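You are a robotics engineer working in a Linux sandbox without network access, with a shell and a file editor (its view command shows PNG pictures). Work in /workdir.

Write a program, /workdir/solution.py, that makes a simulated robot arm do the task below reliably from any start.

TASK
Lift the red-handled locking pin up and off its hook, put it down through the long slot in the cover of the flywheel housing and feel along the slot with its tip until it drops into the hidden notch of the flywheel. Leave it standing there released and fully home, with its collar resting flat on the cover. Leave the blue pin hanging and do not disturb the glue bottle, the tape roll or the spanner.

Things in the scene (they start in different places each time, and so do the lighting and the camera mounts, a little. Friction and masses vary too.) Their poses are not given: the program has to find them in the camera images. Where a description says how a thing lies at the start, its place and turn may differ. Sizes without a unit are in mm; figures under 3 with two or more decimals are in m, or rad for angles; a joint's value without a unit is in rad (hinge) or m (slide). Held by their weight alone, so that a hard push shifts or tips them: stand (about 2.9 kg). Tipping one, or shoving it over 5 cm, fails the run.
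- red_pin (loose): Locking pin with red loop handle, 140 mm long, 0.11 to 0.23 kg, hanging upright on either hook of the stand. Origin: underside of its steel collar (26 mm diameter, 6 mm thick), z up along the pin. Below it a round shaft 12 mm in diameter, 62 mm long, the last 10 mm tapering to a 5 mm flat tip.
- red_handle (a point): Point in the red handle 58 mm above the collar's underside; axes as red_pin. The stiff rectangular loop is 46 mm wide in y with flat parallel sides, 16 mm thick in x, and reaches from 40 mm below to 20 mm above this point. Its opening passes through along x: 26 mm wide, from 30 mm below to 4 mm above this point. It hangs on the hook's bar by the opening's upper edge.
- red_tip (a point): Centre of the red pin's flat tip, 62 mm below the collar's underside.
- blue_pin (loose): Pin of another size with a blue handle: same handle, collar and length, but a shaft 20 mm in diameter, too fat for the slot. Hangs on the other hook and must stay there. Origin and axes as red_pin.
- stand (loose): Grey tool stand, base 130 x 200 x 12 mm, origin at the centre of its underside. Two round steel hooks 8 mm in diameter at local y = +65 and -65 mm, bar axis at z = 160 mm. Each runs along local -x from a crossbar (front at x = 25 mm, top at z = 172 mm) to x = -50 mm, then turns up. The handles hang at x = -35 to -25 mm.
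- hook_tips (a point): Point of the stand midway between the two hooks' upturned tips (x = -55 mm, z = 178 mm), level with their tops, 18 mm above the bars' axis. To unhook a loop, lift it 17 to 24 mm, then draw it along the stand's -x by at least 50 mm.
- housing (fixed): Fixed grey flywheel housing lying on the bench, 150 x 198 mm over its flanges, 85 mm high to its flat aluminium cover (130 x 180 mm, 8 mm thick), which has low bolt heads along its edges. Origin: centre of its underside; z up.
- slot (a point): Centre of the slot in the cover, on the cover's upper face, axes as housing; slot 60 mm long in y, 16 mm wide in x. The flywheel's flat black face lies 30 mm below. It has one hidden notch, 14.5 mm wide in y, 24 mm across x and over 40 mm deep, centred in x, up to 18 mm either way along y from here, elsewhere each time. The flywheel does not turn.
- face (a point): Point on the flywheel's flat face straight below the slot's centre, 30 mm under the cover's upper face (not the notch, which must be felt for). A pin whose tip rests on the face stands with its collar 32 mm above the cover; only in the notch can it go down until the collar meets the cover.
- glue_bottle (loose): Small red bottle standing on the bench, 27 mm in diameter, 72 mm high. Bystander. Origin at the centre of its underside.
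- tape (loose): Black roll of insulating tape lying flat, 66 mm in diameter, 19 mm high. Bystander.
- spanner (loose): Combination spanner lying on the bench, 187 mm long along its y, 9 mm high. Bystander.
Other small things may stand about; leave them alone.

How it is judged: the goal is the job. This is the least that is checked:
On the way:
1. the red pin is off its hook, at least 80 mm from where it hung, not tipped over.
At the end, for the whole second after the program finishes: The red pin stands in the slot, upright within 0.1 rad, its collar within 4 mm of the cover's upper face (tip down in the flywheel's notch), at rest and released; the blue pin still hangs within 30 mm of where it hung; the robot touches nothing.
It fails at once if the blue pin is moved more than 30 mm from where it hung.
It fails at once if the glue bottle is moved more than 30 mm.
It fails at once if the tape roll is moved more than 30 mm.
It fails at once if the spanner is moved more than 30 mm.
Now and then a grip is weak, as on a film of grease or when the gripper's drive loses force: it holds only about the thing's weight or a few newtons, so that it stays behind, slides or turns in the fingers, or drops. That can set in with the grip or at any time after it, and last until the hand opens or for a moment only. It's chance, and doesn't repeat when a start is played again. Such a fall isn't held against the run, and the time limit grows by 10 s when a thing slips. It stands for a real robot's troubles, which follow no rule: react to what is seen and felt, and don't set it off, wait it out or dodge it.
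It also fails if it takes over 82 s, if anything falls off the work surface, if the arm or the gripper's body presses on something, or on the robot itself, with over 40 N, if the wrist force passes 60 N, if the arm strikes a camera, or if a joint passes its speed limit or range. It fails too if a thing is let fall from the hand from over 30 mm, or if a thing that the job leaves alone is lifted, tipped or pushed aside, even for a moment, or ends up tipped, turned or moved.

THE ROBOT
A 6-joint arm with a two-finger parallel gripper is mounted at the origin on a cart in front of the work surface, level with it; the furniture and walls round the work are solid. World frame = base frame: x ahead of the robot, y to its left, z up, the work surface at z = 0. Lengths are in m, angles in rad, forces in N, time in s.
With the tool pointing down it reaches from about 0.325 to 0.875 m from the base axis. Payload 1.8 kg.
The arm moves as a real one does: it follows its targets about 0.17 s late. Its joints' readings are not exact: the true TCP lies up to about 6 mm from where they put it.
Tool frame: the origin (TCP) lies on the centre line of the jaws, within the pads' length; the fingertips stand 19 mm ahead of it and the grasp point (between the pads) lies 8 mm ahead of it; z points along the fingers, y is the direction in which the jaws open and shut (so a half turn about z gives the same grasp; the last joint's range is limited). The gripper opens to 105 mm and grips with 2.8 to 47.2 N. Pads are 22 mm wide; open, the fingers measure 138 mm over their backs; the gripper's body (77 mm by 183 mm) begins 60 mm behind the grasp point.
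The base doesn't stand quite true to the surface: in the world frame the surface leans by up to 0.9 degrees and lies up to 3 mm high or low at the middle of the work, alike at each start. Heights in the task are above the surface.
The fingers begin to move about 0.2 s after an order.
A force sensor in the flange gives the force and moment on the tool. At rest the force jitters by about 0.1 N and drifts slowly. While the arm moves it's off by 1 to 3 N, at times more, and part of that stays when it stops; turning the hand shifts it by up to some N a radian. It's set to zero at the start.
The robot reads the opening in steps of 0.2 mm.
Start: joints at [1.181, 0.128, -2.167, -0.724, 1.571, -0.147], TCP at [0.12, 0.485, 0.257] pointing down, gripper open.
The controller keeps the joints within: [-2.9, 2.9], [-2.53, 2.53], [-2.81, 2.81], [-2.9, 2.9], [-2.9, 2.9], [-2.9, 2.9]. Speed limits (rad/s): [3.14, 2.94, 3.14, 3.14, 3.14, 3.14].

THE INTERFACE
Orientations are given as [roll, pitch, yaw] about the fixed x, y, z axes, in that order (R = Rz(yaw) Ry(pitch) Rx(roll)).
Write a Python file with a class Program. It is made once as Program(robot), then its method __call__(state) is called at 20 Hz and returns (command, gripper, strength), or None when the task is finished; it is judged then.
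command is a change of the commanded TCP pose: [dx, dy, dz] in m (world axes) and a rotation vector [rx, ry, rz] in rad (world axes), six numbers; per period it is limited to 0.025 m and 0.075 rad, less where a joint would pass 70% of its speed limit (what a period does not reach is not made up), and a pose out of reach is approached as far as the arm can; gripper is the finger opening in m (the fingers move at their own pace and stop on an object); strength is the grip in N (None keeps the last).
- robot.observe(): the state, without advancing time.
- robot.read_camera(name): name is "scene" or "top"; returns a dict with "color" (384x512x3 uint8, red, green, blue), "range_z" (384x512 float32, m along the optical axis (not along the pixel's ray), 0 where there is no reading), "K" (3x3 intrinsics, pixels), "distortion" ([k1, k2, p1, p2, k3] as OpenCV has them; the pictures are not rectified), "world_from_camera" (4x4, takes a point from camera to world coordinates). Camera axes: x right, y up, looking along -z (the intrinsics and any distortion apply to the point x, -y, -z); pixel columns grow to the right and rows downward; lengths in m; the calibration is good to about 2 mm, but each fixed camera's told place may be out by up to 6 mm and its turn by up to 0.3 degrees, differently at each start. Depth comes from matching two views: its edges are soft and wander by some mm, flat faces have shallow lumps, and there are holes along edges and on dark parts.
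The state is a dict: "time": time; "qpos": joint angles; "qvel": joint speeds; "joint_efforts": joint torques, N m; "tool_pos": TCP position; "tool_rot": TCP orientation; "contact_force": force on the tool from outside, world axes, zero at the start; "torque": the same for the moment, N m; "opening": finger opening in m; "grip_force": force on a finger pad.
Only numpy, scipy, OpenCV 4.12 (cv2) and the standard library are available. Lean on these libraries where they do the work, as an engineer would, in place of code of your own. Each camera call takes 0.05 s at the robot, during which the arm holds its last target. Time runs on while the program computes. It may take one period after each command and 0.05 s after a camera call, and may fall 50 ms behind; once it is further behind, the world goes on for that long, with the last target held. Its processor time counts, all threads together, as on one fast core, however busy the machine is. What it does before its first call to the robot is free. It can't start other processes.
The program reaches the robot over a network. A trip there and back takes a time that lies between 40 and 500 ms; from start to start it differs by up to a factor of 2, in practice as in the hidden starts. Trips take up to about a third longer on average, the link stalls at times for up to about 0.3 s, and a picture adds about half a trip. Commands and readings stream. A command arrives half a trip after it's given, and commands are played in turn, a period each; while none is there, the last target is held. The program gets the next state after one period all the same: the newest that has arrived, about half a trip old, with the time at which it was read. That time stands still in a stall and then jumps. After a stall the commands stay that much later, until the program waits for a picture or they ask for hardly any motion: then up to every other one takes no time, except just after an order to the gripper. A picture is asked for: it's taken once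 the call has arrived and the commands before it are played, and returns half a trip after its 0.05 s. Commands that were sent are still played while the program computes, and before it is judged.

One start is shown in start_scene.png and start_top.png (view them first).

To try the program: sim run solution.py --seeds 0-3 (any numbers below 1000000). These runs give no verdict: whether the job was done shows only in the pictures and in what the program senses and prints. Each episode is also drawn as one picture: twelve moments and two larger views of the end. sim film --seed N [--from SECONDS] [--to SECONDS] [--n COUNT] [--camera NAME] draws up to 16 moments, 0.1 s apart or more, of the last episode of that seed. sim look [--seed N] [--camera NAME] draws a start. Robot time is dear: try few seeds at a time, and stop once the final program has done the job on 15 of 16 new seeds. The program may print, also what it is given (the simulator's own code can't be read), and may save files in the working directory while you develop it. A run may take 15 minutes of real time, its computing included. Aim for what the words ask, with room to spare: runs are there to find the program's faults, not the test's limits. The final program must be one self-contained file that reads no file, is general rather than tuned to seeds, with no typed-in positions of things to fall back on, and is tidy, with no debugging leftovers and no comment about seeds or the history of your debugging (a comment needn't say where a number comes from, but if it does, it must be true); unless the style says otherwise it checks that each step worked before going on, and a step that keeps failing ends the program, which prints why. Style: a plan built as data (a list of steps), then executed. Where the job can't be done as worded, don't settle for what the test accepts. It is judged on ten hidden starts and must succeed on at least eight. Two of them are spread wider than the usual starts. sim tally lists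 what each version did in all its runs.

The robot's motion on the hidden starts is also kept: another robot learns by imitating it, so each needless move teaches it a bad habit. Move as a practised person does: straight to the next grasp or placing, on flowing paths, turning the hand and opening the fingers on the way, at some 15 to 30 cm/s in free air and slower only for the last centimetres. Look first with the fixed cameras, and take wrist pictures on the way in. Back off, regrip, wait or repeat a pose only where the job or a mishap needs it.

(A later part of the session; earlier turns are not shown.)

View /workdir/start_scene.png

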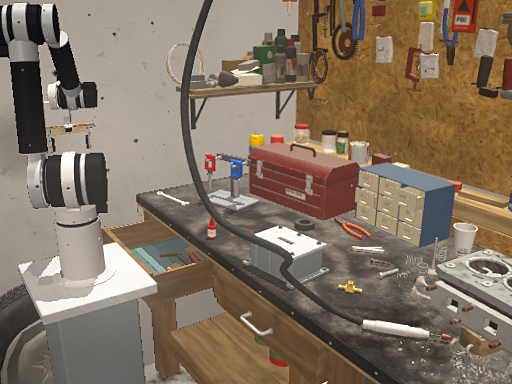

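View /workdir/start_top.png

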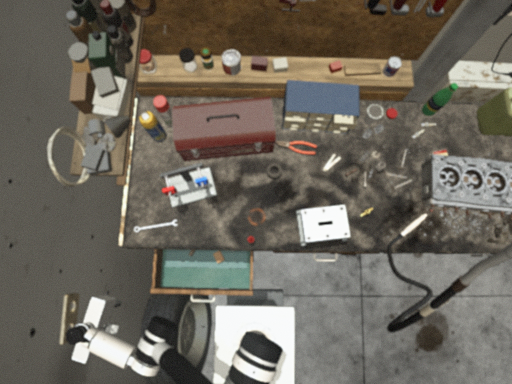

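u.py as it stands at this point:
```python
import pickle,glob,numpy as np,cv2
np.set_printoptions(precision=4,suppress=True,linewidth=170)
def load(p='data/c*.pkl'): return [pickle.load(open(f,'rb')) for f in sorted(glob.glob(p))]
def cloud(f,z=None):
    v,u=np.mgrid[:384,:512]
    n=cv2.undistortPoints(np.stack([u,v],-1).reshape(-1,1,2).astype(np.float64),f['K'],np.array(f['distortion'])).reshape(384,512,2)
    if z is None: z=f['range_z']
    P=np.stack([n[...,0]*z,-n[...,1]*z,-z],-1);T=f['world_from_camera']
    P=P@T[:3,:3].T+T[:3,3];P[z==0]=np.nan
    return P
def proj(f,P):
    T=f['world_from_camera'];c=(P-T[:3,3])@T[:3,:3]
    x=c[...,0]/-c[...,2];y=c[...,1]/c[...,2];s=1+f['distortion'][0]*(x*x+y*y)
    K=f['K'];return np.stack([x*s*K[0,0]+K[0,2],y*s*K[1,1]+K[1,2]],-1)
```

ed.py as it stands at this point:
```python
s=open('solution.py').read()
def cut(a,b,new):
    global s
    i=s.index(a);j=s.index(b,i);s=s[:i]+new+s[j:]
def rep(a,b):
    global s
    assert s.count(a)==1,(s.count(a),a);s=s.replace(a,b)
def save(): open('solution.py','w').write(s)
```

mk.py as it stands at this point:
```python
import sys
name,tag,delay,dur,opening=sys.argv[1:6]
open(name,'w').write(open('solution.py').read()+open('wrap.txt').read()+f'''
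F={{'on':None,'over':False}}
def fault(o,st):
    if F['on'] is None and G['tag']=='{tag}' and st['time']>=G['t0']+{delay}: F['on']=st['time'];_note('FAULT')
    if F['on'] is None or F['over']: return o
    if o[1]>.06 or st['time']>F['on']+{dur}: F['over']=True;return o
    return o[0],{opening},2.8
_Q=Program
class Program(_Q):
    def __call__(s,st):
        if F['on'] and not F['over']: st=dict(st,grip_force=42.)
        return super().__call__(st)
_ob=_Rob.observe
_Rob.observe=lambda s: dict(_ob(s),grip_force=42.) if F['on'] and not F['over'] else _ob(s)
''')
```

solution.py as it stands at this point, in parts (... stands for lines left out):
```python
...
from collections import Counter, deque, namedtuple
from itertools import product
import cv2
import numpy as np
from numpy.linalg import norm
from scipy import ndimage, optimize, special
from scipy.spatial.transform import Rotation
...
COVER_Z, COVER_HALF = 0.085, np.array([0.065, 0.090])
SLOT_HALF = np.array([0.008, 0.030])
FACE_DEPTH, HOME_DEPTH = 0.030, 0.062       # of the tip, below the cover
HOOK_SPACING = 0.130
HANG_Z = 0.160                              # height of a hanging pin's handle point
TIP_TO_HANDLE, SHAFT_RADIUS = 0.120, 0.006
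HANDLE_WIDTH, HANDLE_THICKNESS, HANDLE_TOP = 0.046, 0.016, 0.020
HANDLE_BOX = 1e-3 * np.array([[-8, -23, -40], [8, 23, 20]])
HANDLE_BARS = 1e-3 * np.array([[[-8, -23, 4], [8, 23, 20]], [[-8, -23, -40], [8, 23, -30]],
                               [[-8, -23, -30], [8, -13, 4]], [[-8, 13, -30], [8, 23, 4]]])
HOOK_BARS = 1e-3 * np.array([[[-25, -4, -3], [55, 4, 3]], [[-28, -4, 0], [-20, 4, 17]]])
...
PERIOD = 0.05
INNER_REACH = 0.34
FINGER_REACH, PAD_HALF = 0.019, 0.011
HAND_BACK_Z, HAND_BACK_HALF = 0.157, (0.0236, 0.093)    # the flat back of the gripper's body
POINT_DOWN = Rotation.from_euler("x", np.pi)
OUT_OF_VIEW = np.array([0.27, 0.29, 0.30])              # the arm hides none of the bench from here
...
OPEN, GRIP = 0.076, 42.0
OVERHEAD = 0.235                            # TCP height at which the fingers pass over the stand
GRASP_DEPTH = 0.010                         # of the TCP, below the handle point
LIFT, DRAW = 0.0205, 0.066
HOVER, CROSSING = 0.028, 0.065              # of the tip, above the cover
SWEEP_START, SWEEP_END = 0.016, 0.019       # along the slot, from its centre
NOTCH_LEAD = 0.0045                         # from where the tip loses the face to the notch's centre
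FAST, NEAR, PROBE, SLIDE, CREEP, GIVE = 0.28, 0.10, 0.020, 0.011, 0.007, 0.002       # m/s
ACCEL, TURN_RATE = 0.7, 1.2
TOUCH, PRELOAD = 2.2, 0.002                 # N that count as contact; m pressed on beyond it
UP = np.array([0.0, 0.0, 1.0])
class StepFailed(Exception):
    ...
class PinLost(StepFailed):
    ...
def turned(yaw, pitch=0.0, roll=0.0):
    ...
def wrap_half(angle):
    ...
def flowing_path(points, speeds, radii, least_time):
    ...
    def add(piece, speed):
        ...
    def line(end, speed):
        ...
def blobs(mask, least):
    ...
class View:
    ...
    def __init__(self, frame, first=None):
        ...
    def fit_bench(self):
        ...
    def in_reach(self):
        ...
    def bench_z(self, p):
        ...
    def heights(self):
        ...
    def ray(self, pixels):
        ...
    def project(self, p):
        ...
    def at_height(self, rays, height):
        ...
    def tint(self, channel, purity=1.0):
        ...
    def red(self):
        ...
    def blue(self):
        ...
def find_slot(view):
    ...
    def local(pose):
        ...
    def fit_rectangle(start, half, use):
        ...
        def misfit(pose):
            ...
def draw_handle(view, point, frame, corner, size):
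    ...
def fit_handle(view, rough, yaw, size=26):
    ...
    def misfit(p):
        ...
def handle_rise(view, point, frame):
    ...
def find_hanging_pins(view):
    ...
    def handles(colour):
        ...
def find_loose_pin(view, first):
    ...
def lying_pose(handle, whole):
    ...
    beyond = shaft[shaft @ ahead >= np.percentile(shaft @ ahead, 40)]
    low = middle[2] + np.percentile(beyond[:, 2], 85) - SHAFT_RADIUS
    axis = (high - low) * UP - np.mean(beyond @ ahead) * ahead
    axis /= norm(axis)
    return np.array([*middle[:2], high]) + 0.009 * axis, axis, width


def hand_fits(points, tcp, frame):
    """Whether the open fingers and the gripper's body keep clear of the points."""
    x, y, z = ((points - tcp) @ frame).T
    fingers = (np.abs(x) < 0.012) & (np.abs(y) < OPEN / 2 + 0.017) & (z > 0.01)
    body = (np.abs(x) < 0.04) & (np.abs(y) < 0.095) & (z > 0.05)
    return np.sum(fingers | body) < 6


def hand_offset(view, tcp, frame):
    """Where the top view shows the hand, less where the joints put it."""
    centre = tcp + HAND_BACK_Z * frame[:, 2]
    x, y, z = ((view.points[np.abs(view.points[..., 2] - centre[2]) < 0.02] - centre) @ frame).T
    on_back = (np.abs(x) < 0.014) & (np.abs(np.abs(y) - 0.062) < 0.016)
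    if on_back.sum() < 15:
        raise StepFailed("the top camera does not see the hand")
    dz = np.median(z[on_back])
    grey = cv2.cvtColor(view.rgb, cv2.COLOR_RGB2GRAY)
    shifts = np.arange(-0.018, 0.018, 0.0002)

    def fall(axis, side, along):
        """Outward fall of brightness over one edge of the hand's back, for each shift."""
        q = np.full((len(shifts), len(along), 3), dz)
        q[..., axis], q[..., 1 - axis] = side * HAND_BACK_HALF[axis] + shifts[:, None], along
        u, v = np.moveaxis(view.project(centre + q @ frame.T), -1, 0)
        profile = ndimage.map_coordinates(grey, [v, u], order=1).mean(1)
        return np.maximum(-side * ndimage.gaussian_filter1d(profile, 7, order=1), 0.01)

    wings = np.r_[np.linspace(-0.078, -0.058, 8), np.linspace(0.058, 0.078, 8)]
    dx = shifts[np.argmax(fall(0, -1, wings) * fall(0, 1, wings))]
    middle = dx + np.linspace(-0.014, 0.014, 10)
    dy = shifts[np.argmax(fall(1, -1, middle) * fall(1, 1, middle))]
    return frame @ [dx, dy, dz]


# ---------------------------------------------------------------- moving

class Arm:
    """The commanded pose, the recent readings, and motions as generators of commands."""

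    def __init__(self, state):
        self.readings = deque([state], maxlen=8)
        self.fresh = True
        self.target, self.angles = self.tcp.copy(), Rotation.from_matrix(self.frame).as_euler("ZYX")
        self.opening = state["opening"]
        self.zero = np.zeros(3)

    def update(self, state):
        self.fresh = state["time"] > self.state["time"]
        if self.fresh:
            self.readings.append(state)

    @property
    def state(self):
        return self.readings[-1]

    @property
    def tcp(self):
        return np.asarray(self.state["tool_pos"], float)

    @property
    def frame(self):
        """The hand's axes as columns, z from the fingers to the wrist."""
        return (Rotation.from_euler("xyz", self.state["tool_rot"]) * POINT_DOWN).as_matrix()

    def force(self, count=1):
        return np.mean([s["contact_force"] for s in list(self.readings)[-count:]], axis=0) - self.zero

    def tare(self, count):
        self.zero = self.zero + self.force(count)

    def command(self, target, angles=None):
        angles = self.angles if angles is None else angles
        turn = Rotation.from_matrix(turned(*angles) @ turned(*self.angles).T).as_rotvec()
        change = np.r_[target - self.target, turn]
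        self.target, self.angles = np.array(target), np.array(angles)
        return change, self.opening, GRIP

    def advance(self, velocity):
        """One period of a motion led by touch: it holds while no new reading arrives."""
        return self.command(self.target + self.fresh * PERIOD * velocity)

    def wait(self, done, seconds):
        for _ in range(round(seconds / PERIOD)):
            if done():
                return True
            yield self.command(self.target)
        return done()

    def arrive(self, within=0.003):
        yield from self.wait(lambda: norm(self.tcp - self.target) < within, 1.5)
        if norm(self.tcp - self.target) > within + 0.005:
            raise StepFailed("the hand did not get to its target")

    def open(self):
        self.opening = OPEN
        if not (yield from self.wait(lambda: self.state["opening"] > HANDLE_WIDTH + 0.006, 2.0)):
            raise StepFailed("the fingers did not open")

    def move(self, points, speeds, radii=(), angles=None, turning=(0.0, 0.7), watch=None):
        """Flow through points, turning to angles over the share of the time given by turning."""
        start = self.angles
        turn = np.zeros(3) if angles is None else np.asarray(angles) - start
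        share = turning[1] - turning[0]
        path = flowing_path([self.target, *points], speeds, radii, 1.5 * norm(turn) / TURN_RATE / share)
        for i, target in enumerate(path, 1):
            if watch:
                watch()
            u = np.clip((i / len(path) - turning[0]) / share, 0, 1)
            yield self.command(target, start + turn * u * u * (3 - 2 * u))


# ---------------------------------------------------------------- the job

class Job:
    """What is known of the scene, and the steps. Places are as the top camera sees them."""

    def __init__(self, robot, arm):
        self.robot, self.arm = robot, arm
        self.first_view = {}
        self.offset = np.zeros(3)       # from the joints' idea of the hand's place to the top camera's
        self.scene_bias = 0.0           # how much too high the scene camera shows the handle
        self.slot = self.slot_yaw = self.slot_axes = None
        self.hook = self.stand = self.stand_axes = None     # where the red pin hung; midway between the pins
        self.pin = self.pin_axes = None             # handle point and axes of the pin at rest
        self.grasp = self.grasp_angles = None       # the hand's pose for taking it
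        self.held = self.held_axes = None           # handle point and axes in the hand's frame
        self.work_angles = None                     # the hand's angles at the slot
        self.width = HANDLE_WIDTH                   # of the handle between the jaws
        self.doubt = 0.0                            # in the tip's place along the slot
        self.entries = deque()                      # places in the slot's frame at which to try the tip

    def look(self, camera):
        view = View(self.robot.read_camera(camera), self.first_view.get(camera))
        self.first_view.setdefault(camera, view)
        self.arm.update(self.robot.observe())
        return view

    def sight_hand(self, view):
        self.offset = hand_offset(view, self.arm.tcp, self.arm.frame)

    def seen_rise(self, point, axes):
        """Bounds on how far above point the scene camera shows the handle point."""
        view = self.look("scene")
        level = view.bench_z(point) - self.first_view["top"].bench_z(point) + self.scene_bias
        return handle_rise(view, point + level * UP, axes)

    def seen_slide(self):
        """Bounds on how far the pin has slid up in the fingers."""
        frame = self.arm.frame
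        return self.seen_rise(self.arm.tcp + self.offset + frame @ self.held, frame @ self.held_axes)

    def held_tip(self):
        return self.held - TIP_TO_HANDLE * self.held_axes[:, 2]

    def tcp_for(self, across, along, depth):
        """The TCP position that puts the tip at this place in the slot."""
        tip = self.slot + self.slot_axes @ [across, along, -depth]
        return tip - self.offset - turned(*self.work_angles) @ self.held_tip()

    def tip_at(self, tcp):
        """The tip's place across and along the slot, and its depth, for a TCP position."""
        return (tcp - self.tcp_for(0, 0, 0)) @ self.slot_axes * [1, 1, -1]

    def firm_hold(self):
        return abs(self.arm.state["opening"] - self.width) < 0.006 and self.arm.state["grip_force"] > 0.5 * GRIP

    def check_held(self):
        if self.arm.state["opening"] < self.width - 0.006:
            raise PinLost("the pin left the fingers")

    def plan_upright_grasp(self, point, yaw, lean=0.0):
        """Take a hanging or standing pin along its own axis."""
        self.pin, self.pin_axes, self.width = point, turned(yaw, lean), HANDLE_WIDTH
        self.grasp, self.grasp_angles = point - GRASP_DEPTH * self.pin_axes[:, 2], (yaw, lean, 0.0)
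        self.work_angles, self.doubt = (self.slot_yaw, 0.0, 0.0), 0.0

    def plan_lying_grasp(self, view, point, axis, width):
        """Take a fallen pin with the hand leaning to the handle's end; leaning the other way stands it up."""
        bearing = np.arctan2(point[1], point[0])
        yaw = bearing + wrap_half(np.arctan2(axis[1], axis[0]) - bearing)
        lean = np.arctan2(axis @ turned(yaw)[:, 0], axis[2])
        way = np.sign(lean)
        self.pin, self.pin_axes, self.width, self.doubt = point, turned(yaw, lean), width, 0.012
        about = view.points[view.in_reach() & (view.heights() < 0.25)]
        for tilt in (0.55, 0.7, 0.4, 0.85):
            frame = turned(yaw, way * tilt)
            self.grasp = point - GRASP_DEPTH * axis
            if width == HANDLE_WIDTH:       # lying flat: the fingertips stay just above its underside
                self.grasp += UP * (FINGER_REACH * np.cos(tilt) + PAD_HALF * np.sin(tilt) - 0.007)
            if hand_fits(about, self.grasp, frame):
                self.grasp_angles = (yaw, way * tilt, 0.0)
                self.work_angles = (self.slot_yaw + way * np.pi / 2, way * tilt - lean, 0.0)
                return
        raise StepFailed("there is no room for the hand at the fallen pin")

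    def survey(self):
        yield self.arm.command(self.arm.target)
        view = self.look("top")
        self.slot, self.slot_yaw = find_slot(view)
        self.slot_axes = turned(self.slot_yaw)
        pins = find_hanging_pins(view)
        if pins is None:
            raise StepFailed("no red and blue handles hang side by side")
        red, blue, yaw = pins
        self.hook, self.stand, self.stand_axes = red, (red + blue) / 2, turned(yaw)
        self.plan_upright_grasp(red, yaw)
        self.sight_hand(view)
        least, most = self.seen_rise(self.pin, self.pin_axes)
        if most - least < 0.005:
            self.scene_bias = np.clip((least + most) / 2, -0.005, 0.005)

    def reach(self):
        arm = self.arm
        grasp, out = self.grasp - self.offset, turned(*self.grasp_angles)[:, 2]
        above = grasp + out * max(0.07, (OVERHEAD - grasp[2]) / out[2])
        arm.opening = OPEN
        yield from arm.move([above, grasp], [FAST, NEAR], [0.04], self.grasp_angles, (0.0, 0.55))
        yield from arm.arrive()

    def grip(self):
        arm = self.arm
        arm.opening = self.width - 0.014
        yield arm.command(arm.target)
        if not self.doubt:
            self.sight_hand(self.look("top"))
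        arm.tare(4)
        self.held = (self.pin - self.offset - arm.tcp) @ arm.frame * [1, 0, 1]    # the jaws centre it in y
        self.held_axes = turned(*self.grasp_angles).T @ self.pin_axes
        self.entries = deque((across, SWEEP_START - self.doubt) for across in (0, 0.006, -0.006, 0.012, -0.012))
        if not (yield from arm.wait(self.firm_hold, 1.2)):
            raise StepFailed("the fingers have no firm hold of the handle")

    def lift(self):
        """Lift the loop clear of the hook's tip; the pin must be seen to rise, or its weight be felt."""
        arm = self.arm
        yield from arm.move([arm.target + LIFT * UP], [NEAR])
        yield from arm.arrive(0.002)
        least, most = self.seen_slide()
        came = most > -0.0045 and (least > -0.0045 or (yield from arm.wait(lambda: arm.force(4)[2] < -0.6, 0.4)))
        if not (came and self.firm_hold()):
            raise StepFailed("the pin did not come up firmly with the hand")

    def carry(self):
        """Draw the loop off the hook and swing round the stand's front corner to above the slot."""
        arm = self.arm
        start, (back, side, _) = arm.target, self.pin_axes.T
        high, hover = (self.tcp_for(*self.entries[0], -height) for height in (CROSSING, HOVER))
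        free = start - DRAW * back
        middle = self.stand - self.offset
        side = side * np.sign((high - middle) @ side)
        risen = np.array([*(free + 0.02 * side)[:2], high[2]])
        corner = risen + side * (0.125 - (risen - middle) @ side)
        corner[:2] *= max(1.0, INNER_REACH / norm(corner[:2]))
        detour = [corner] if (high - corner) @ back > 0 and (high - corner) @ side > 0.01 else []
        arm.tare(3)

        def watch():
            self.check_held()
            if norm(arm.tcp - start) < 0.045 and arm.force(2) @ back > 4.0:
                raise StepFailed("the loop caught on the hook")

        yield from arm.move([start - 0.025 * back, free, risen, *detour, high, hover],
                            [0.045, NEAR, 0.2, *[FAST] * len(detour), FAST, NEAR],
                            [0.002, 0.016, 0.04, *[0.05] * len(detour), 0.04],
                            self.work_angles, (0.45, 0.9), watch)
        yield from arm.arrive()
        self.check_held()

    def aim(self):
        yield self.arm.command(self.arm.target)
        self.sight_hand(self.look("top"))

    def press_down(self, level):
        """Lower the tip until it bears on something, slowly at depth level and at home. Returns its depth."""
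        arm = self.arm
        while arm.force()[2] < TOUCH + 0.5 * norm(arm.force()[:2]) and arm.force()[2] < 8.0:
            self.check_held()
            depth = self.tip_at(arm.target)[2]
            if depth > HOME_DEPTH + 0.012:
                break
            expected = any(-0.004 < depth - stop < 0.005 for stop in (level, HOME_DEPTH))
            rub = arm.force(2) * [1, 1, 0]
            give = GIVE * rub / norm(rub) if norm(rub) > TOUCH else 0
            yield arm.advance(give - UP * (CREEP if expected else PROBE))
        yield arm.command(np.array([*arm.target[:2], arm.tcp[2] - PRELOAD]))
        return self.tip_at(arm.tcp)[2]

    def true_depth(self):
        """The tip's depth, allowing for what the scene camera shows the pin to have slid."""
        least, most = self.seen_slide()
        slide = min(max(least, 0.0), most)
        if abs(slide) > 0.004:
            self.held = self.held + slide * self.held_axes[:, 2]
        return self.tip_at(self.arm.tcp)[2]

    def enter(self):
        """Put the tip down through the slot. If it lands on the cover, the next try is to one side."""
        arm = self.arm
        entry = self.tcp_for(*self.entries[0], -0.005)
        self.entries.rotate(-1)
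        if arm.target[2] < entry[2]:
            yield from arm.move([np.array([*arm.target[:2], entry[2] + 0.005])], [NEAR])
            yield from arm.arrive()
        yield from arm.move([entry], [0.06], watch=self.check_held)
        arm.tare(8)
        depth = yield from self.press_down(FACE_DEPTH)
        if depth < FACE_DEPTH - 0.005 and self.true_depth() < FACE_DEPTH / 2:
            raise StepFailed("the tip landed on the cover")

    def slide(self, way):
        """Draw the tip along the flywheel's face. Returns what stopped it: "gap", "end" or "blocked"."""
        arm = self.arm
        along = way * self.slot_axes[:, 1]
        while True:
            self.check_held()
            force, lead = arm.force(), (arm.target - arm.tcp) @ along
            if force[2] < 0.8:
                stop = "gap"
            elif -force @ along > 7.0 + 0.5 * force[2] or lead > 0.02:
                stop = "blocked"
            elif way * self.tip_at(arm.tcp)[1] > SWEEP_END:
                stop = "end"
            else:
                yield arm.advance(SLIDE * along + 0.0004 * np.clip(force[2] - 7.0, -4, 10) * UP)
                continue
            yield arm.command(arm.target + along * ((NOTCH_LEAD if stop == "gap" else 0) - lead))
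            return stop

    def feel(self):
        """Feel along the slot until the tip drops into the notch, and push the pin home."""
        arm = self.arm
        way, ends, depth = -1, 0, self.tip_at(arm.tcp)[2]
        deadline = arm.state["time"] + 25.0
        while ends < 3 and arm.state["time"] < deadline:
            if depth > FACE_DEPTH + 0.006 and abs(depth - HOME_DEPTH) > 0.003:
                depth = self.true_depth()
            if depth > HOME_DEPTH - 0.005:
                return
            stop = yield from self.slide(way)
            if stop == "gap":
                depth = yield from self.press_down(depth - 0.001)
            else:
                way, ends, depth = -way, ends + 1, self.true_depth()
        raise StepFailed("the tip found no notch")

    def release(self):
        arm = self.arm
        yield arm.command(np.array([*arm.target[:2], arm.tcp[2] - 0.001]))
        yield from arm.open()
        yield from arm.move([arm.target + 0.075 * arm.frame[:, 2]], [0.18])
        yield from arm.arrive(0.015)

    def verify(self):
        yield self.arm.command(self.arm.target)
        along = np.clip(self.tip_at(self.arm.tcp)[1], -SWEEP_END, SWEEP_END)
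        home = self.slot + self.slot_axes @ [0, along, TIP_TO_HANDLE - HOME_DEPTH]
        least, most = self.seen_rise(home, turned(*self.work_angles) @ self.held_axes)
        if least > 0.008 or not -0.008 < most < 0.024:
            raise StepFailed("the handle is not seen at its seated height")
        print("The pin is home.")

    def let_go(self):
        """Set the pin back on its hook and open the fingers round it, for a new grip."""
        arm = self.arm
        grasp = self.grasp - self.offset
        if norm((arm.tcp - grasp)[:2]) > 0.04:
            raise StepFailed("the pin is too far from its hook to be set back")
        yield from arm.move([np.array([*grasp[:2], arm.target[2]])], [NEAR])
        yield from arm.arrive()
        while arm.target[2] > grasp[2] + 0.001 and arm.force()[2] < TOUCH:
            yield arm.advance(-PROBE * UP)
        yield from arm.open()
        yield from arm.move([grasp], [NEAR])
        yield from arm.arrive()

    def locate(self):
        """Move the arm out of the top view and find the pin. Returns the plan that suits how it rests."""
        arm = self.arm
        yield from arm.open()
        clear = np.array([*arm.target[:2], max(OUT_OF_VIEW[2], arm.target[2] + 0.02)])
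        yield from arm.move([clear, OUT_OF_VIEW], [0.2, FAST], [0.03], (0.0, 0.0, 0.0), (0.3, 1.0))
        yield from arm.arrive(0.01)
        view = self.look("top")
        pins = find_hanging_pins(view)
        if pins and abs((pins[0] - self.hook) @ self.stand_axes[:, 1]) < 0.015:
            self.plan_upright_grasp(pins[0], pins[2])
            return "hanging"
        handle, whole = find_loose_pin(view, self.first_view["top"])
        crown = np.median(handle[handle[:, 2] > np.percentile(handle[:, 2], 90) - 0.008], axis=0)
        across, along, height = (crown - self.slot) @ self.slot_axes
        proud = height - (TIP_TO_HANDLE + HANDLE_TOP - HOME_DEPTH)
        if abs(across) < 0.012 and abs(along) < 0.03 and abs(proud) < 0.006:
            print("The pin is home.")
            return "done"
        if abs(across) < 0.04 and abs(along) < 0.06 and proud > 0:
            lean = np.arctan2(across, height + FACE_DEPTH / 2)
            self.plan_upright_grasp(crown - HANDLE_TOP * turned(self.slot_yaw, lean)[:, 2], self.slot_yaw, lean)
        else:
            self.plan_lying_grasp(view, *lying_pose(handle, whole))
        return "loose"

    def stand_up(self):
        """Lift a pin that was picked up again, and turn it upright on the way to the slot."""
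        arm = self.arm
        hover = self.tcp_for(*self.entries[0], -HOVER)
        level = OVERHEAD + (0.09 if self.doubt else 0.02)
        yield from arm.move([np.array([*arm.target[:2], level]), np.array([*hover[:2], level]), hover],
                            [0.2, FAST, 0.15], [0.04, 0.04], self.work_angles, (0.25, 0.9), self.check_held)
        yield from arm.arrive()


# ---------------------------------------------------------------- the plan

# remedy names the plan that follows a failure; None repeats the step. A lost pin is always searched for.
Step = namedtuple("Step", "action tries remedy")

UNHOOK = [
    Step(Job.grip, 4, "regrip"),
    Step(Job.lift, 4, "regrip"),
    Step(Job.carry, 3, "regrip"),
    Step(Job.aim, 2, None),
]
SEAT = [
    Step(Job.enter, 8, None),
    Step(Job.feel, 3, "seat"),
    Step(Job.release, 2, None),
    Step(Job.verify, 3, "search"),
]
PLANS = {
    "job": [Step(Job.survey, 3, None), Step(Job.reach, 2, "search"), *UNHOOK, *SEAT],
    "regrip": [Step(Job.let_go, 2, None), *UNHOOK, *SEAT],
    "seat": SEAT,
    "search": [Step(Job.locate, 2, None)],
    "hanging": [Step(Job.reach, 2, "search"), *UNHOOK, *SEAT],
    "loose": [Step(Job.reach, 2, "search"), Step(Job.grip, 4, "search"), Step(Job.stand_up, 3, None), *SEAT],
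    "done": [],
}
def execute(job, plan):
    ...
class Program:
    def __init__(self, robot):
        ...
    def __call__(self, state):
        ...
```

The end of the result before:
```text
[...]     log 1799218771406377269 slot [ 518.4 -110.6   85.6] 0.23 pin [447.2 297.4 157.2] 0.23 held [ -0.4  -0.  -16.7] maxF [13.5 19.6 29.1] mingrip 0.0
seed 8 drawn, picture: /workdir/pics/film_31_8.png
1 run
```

```bash
cd /workdir; cat > p4.py <<'E'
from u import *
from solution import *
cols=[]
for log,pics in load('data/g*.pkl')[14:]:
  L=[f for t,c,f,s in pics if t=='locate']
  if not L: continue
  v0=View(pics[0][2]);v=View(L[0],v0)
  try: h,w=find_loose_pin(v,v0);p,a,wd=lying_pose(h,w)
  except StepFailed as e: print(e);continue
  print(p,a,wd,'h',p[2]-v.bench_z(p))
  u0,w0=np.round(v.project(p)).astype(int)-45;W=np.s_[w0:w0+90,u0:u0+90]
  im=cv2.resize(L[0]['color'][W][...,::-1],None,fx=5,fy=5,interpolation=2)
  cv2.line(im,*[tuple(((v.project(q)-[u0,w0]+.5)*5).astype(int).tolist()) for q in(p,p-.12*a)],(0,255,0))
  b=cv2.applyColorMap(np.uint8(np.clip(np.nan_to_num(v0.depth-v.depth)[W]/.04,0,1)*255),cv2.COLORMAP_TURBO)
  cols.append(np.vstack([im,cv2.resize(b,None,fx=5,fy=5,interpolation=0)]))
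cv2.imwrite('pics/fallen.png',np.hstack(cols[-4:]))
E
python3 p4.py
```

View /workdir/pics/fallen.png

View /workdir/pics/film_30_10.png

```text
[ 0.4005 -0.1012  0.0229] [0.0291 0.9994 0.0182] 0.016 h 0.020943257470809846
[0.5779 0.0773 0.0017] [ 0.1466 -0.9891 -0.0156] 0.046 h 0.006918345774439382
```

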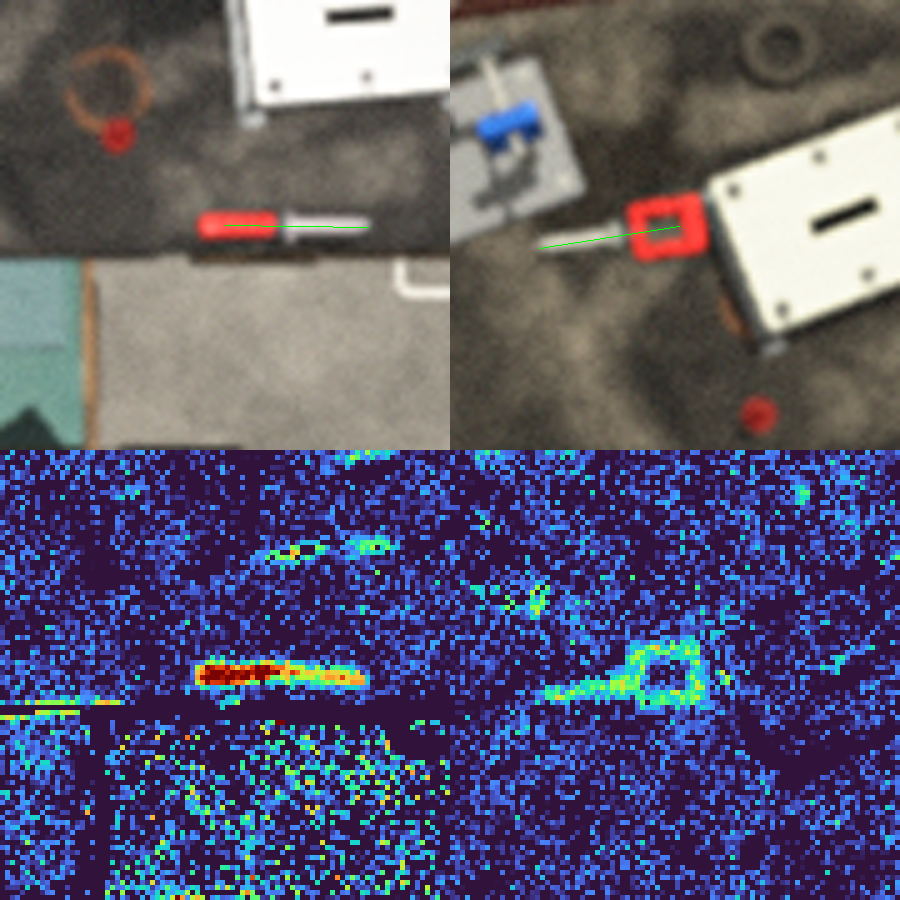

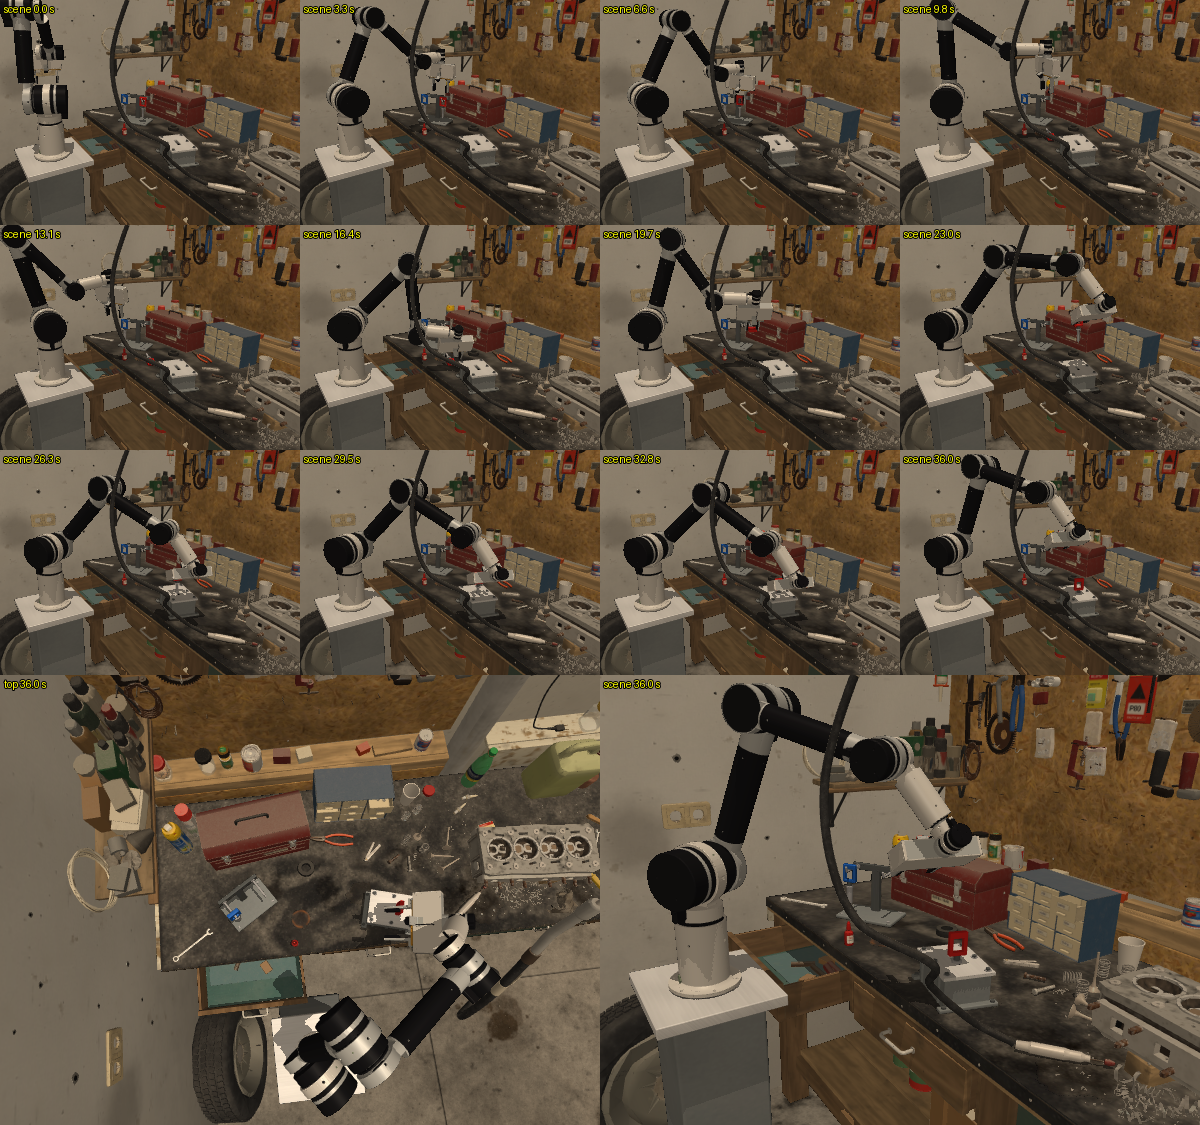

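```bash
cd /workdir; cat > e3.py <<'E'
from ed import *
rep("def hand_fits(points, tcp, frame):","def hand_fits(points, tcp, frame, width):")
rep("keep clear of the points.","keep clear of the points, but for a handle this wide.")
rep("(np.abs(y) < OPEN / 2 + 0.017) & (z > 0.01)","(np.abs(y) > width / 2 + 0.009) & (np.abs(y) < OPEN / 2 + 0.017) & (z > 0.01)")
cut("    def plan_lying_grasp","    def survey",'''    def plan_lying_grasp(self, view, point, axis, width):
        """Take a fallen pin with the hand leaning to the handle's end; leaning the other way stands it up.

        Returns whether there is room to lean that far.
        """
        bearing = np.arctan2(point[1], point[0])
        yaw = bearing + wrap_half(np.arctan2(axis[1], axis[0]) - bearing)
        lean = np.arctan2(axis @ turned(yaw)[:, 0], axis[2])
        way = np.sign(lean)
        self.pin, self.pin_axes, self.width, self.doubt = point, turned(yaw, lean), width, 0.012
        # At the slot the hand leans towards the stand, the middle of the bench, if that is far enough off.
        to_stand = self.stand - self.slot
        side = np.sign(to_stand[1]) * (1 if norm(to_stand[:2]) > 0.36 else -1)
        about = view.points[view.in_reach() & (view.heights() < 0.25)]
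        for tilt in (0.55, 0.7, 0.4, 0.85, 0.0, -0.3, -0.6):
            self.grasp = point - GRASP_DEPTH * axis
            if width == HANDLE_WIDTH:       # lying flat: the fingertips stay just above its underside
                self.grasp += UP * (FINGER_REACH * np.cos(tilt) + PAD_HALF * abs(np.sin(tilt)) - 0.006)
            else:                           # on edge: the pads bear on the loop's upper bar
                self.grasp += UP * 0.008
            if hand_fits(about, self.grasp, turned(yaw, way * tilt), width):
                self.grasp_angles = (yaw, way * tilt, 0.0)
                self.work_angles = (self.slot_yaw - side * way * np.pi / 2, way * tilt - lean, 0.0)
                return tilt > 0
        raise StepFailed("there is no room for the hand at the fallen pin")

''')
rep('''        else:
            self.plan_lying_grasp(view, *lying_pose(handle, whole))
        return "loose"
''','''            return "loose"
        return "loose" if self.plan_lying_grasp(view, *lying_pose(handle, whole)) else "cramped"

    def lay_out(self):
        """Lay a pin from a cramped place on the cover, beside the slot, where it can be taken properly."""
        arm = self.arm
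        yaw, pitch, _ = self.grasp_angles
        angles = (yaw + wrap_half(self.slot_yaw + np.pi / 2 - yaw), pitch, 0.0)
        above = self.slot + self.slot_axes @ [-0.02, 0, 0.042] - self.offset
        above -= turned(*angles) @ (0.6 * self.held + 0.4 * self.held_tip())
        yield from arm.move([np.array([*p[:2], OVERHEAD + 0.02]) for p in (arm.target, above)] + [above],
                            [0.2, FAST, 0.15], [0.04, 0.04], angles, (0.35, 0.8), self.check_held)
        yield from arm.arrive()
        arm.tare(3)
        yield from arm.set_down(above[2] - 0.04)
        return "search"
''')
rep('''        while arm.target[2] > grasp[2] + 0.001 and arm.force()[2] < TOUCH:
            yield arm.advance(-PROBE * UP)
''','''        yield from arm.set_down(grasp[2] + 0.001)
''')
rep('''    def open(self):''','''    def set_down(self, lowest):
        while self.target[2] > lowest and self.force()[2] < TOUCH:
            yield self.advance(-PROBE * UP)

    def open(self):''')
rep('''    "done": [],''','''    "cramped": [Step(Job.reach, 2, "search"), Step(Job.grip, 4, "search"), Step(Job.lay_out, 2, None)],
    "done": [],''')
cut("    def true_depth","    def slide",'''    def sure_depth(self):
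        """Allow for what the pin is seen to have slid; returns the least depth that its tip can have."""
        least, most = self.seen_slide()
        depth = self.tip_at(self.arm.tcp)[2]
        slide = (least + most) / 2 if most - least < 0.008 else min(max(least, 0.0), most)
        if abs(slide) > 0.004:
            self.held = self.held + slide * self.held_axes[:, 2]
        return depth - (most if most < 0.03 else slide + 0.012)

    def enter(self):
        """Put the tip down through the slot. If it lands on the cover, the next try is to one side."""
        arm = self.arm
        entry = self.tcp_for(*self.entries[0], -0.005)
        if arm.target[2] < entry[2] + 0.008:
            entry[2] = max(entry[2], arm.tcp[2]) + 0.006
            yield from arm.move([np.array([*arm.target[:2], entry[2] + 0.003])], [NEAR])
            yield from arm.arrive()
        yield from arm.move([entry], [0.06], watch=self.check_held)
        arm.tare(8)
        depth = yield from self.press_down(FACE_DEPTH)
        if depth < FACE_DEPTH - 0.005 and self.sure_depth() < 0.012:
            self.entries.rotate(-1)
            raise StepFailed("the tip landed on the cover")

''')
cut("        while ends < 3","    def let_go",'''        while ends < 3 and arm.state["time"] < deadline:
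            if abs(depth - HOME_DEPTH) < 0.004 or (unexpected and self.sure_depth() > FACE_DEPTH + 0.013):
                return
            depth = self.tip_at(arm.tcp)[2]
            if (yield from self.slide(way)):
                level, depth = depth, (yield from self.press_down(depth - 0.001))
                unexpected = depth - level > 0.005
            else:
                way, ends, unexpected = -way, ends + 1, True
        raise StepFailed("the tip found no notch")

    def release(self):
        arm = self.arm
        along = np.clip(self.tip_at(arm.tcp)[1], -SWEEP_END, SWEEP_END)
        self.pin = self.slot + self.slot_axes @ [0, along, TIP_TO_HANDLE - HOME_DEPTH]
        self.pin_axes = arm.frame @ self.held_axes
        yield arm.command(arm.tcp)
        yield from arm.open()
        yield from arm.move([arm.target + 0.075 * UP], [0.18])
        yield from arm.arrive(0.015)

    def verify(self):
        yield self.arm.command(self.arm.target)
        least, most = self.seen_rise(self.pin, self.pin_axes)
        if not -0.012 < least < 0.008 and not -0.008 < most < 0.012:
            raise StepFailed("the handle is not seen at its seated height")
        print("The pin is home.")

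''')
rep('''        deadline = arm.state["time"] + 25.0
''','''        unexpected, deadline = depth > FACE_DEPTH + 0.005, arm.state["time"] + 25.0
''')
cut("    def slide","    def feel",'''    def slide(self, way):
        """Draw the tip along the flywheel's face. True if the face falls away, False if it can go no further."""
        arm = self.arm
        along = way * self.slot_axes[:, 1]
        while True:
            self.check_held()
            force, lead = arm.force(), (arm.target - arm.tcp) @ along
            gap = force[2] < 0.8
            blocked = -force @ along > 7.0 + 0.5 * force[2] or lead > 0.02
            if blocked or way * self.tip_at(arm.tcp)[1] > SWEEP_END + self.doubt:
                yield arm.command(arm.target - along * lead)
                return False
            if gap:
                yield arm.command(arm.target + along * (NOTCH_LEAD - lead))
                return True
            yield arm.advance(SLIDE * along + 0.0004 * np.clip(force[2] - 7.0, -4, 10) * UP)

''')
save()
w=open('wrap.txt').read().replace("'(%s %s)'%(r,","'(%s %s)'%('gap' if r else 'stop',");open('wrap.txt','w').write(w)
E
python3 e3.py
python3 mk.py f_drop.py carry 1.6 .35 .05; python3 mk.py f_slot.py enter 0.1 .35 .048;  python3 mk.py f_out.py enter 0.0 .6 .059
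for p in "f_drop.py --seeds 1,3,10" "f_slot.py --seeds 8" "f_out.py --seeds 4"; do echo == $p; sim run $p; done
```

```text
== f_drop.py --seeds 1,3,10
seed 1: stopped at 15.45 s: the arm or the gripper's body pressed on something with over 40 N (gripper body/arm wrist3 on housing_c3) (15.45 s, 0.16 s of it while the program computed)
  peaks (forces smoothed over 0.04 s; joint_speed as a share of its limit): {'wrist_N': 41.17, 'joint_speed': 0.51}
  printed:
    Step 'carry' failed: the pin left the fingers.
seed 3: ran (36.28 s, 0.09 s of it while the program computed)
  peaks (forces smoothed over 0.04 s; joint_speed as a share of its limit): {'wrist_N': 19.34, 'joint_speed': 0.46}
  printed:
    Step 'carry' failed: the pin left the fingers.
    The pin is home.
    survey@0.0 (off [ 1.3 -5.5  2.2]) (rise [-0.4  0.4]) reach@0.7 grip@4.3 (off [ 0.4 -5.9  3.4]) lift@5.0 (rise [ 1.8 -0.9]) carry@6.0 FAULT locate@8.5 reach@11.9 grip@16.2 stand_up@17.0 enter@24.2 (touch [ 0.5  4.2 36.2]) feel@28.1 (rise [5.4 2.3]) (gap [ 1.1 -3.3 35.8]) (touch [ 1.3 -6.4 66.9]) (rise [5.4 2.5]) release@33.0 verify@34.5 (rise [4.2 1.7])
    log 1799218864162519641 slot [ 565.5 -210.2   88.8] 0.05 pin [ 565.9 -218.2  146.8] -1.66 held [-12.4   0.   -3.3] maxF [ 5.7  4.9 19.5] mingrip 0.0
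seed 10: ran (32.87 s, 0.06 s of it while the program computed)
  peaks (forces smoothed over 0.04 s; joint_speed as a share of its limit): {'wrist_N': 13.46, 'joint_speed': 0.35}
  printed:
    Step 'carry' failed: the pin left the fingers.
    The pin is home.
    survey@0.0 (off [ 2.4 -0.2  2.3]) (rise [ 0.9 -0.2]) reach@0.5 grip@4.0 (off [ 0.5 -0.4  1.8]) lift@4.5 (rise [0.  2.6]) carry@5.4 FAULT locate@7.9 reach@11.6 grip@16.8 stand_up@17.3 enter@21.0 (touch [ 0.5  4.6 33.2]) feel@24.6 (gap [ 0.1 -3.1 32.6]) (touch [ 0.2 -6.1 33. ]) (gap [ -0.1 -13.9  35.2]) (touch [  0.9 -17.7  64.7]) release@30.0 verify@31.3 (rise [0.6 1.5])
    log 1799218856101450717 slot [ 500.8 -345.6   84.3] -0.29 pin [ 495.8 -362.6  142.3] -1.73 held [ 16.8  -0.  -11. ] maxF [ 4.3  2.6 15.3] mingrip 0.0
seed 1 drawn, picture: /workdir/pics/film_34_1.png
seed 3 drawn, picture: /workdir/pics/film_34_3.png
seed 10 drawn, picture: /workdir/pics/film_34_10.png
3 run
== f_slot.py --seeds 8
seed 8: ran (18.9 s, 0.11 s of it while the program computed)
  peaks (forces smoothed over 0.04 s; joint_speed as a share of its limit): {'wrist_N': 30.8, 'joint_speed': 0.23}
  printed:
    The pin is home.
    survey@0.0 (off [ 1.6 -2.9  3.5]) (rise [-3.4 -0.6]) reach@0.6 grip@3.7 (off [ 1.2 -2.8  2.7]) lift@4.3 (rise [2.2 5. ]) carry@5.2 aim@8.9 (off [-1.1 -3.1  2.8]) enter@9.2 FAULT (touch [ 0.9 15.  -3.8]) (rise [-29.1 -27.1]) feel@10.5 (gap [-1.1 -0.4 23.7]) (touch [ 1.4 -4.  50. ]) (rise [-6.3 -3.7]) release@15.9 verify@17.2 (rise [3.  5.5])
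    log 1799218899564680124 slot [ 518.4 -110.6   85.6] 0.23 pin [ 519.5 -115.3  143.6] 0.23 held [ -0.5  -0.  -23.5] maxF [ 4.7  5.2 29.9] mingrip 0.0
seed 8 drawn, picture: /workdir/pics/film_35_8.png
1 run
== f_out.py --seeds 4
seed 4: ran (45.99 s, 0.17 s of it while the program computed)
  peaks (forces smoothed over 0.04 s; joint_speed as a share of its limit): {'wrist_N': 20.51, 'joint_speed': 0.46}
  printed:
    Step 'enter' failed: the pin left the fingers.
    Step 'stand_up' failed: the pin left the fingers.
    The pin is home.
    survey@0.0 (off [-0.8  1.8 -3.3]) (rise [-3.5  4.2]) reach@0.6 grip@3.8 (off [-2.   0.1 -3.9]) lift@4.3 (rise [-0.4 47.6]) carry@5.2 aim@9.1 (off [-5.4 -0.4 -3.8]) enter@9.4 FAULT locate@10.5 reach@14.3 grip@19.1 stand_up@19.7 locate@20.4 reach@24.6 grip@29.5 stand_up@30.0 enter@37.5 (touch [ 0.4  3.1 59.8]) feel@43.0 release@43.0 verify@44.3 (rise [2.2 3.3])
    log 1799218953351035749 slot [ 581.1 -115.4   78. ] -0.34 pin [ 582.1 -112.5  136. ] 1.54 held [-16.9  -0.   -7.5] maxF [ 8.   3.5 20.6] mingrip 0.0
seed 4 drawn, picture: /workdir/pics/film_36_4.png
1 run
```

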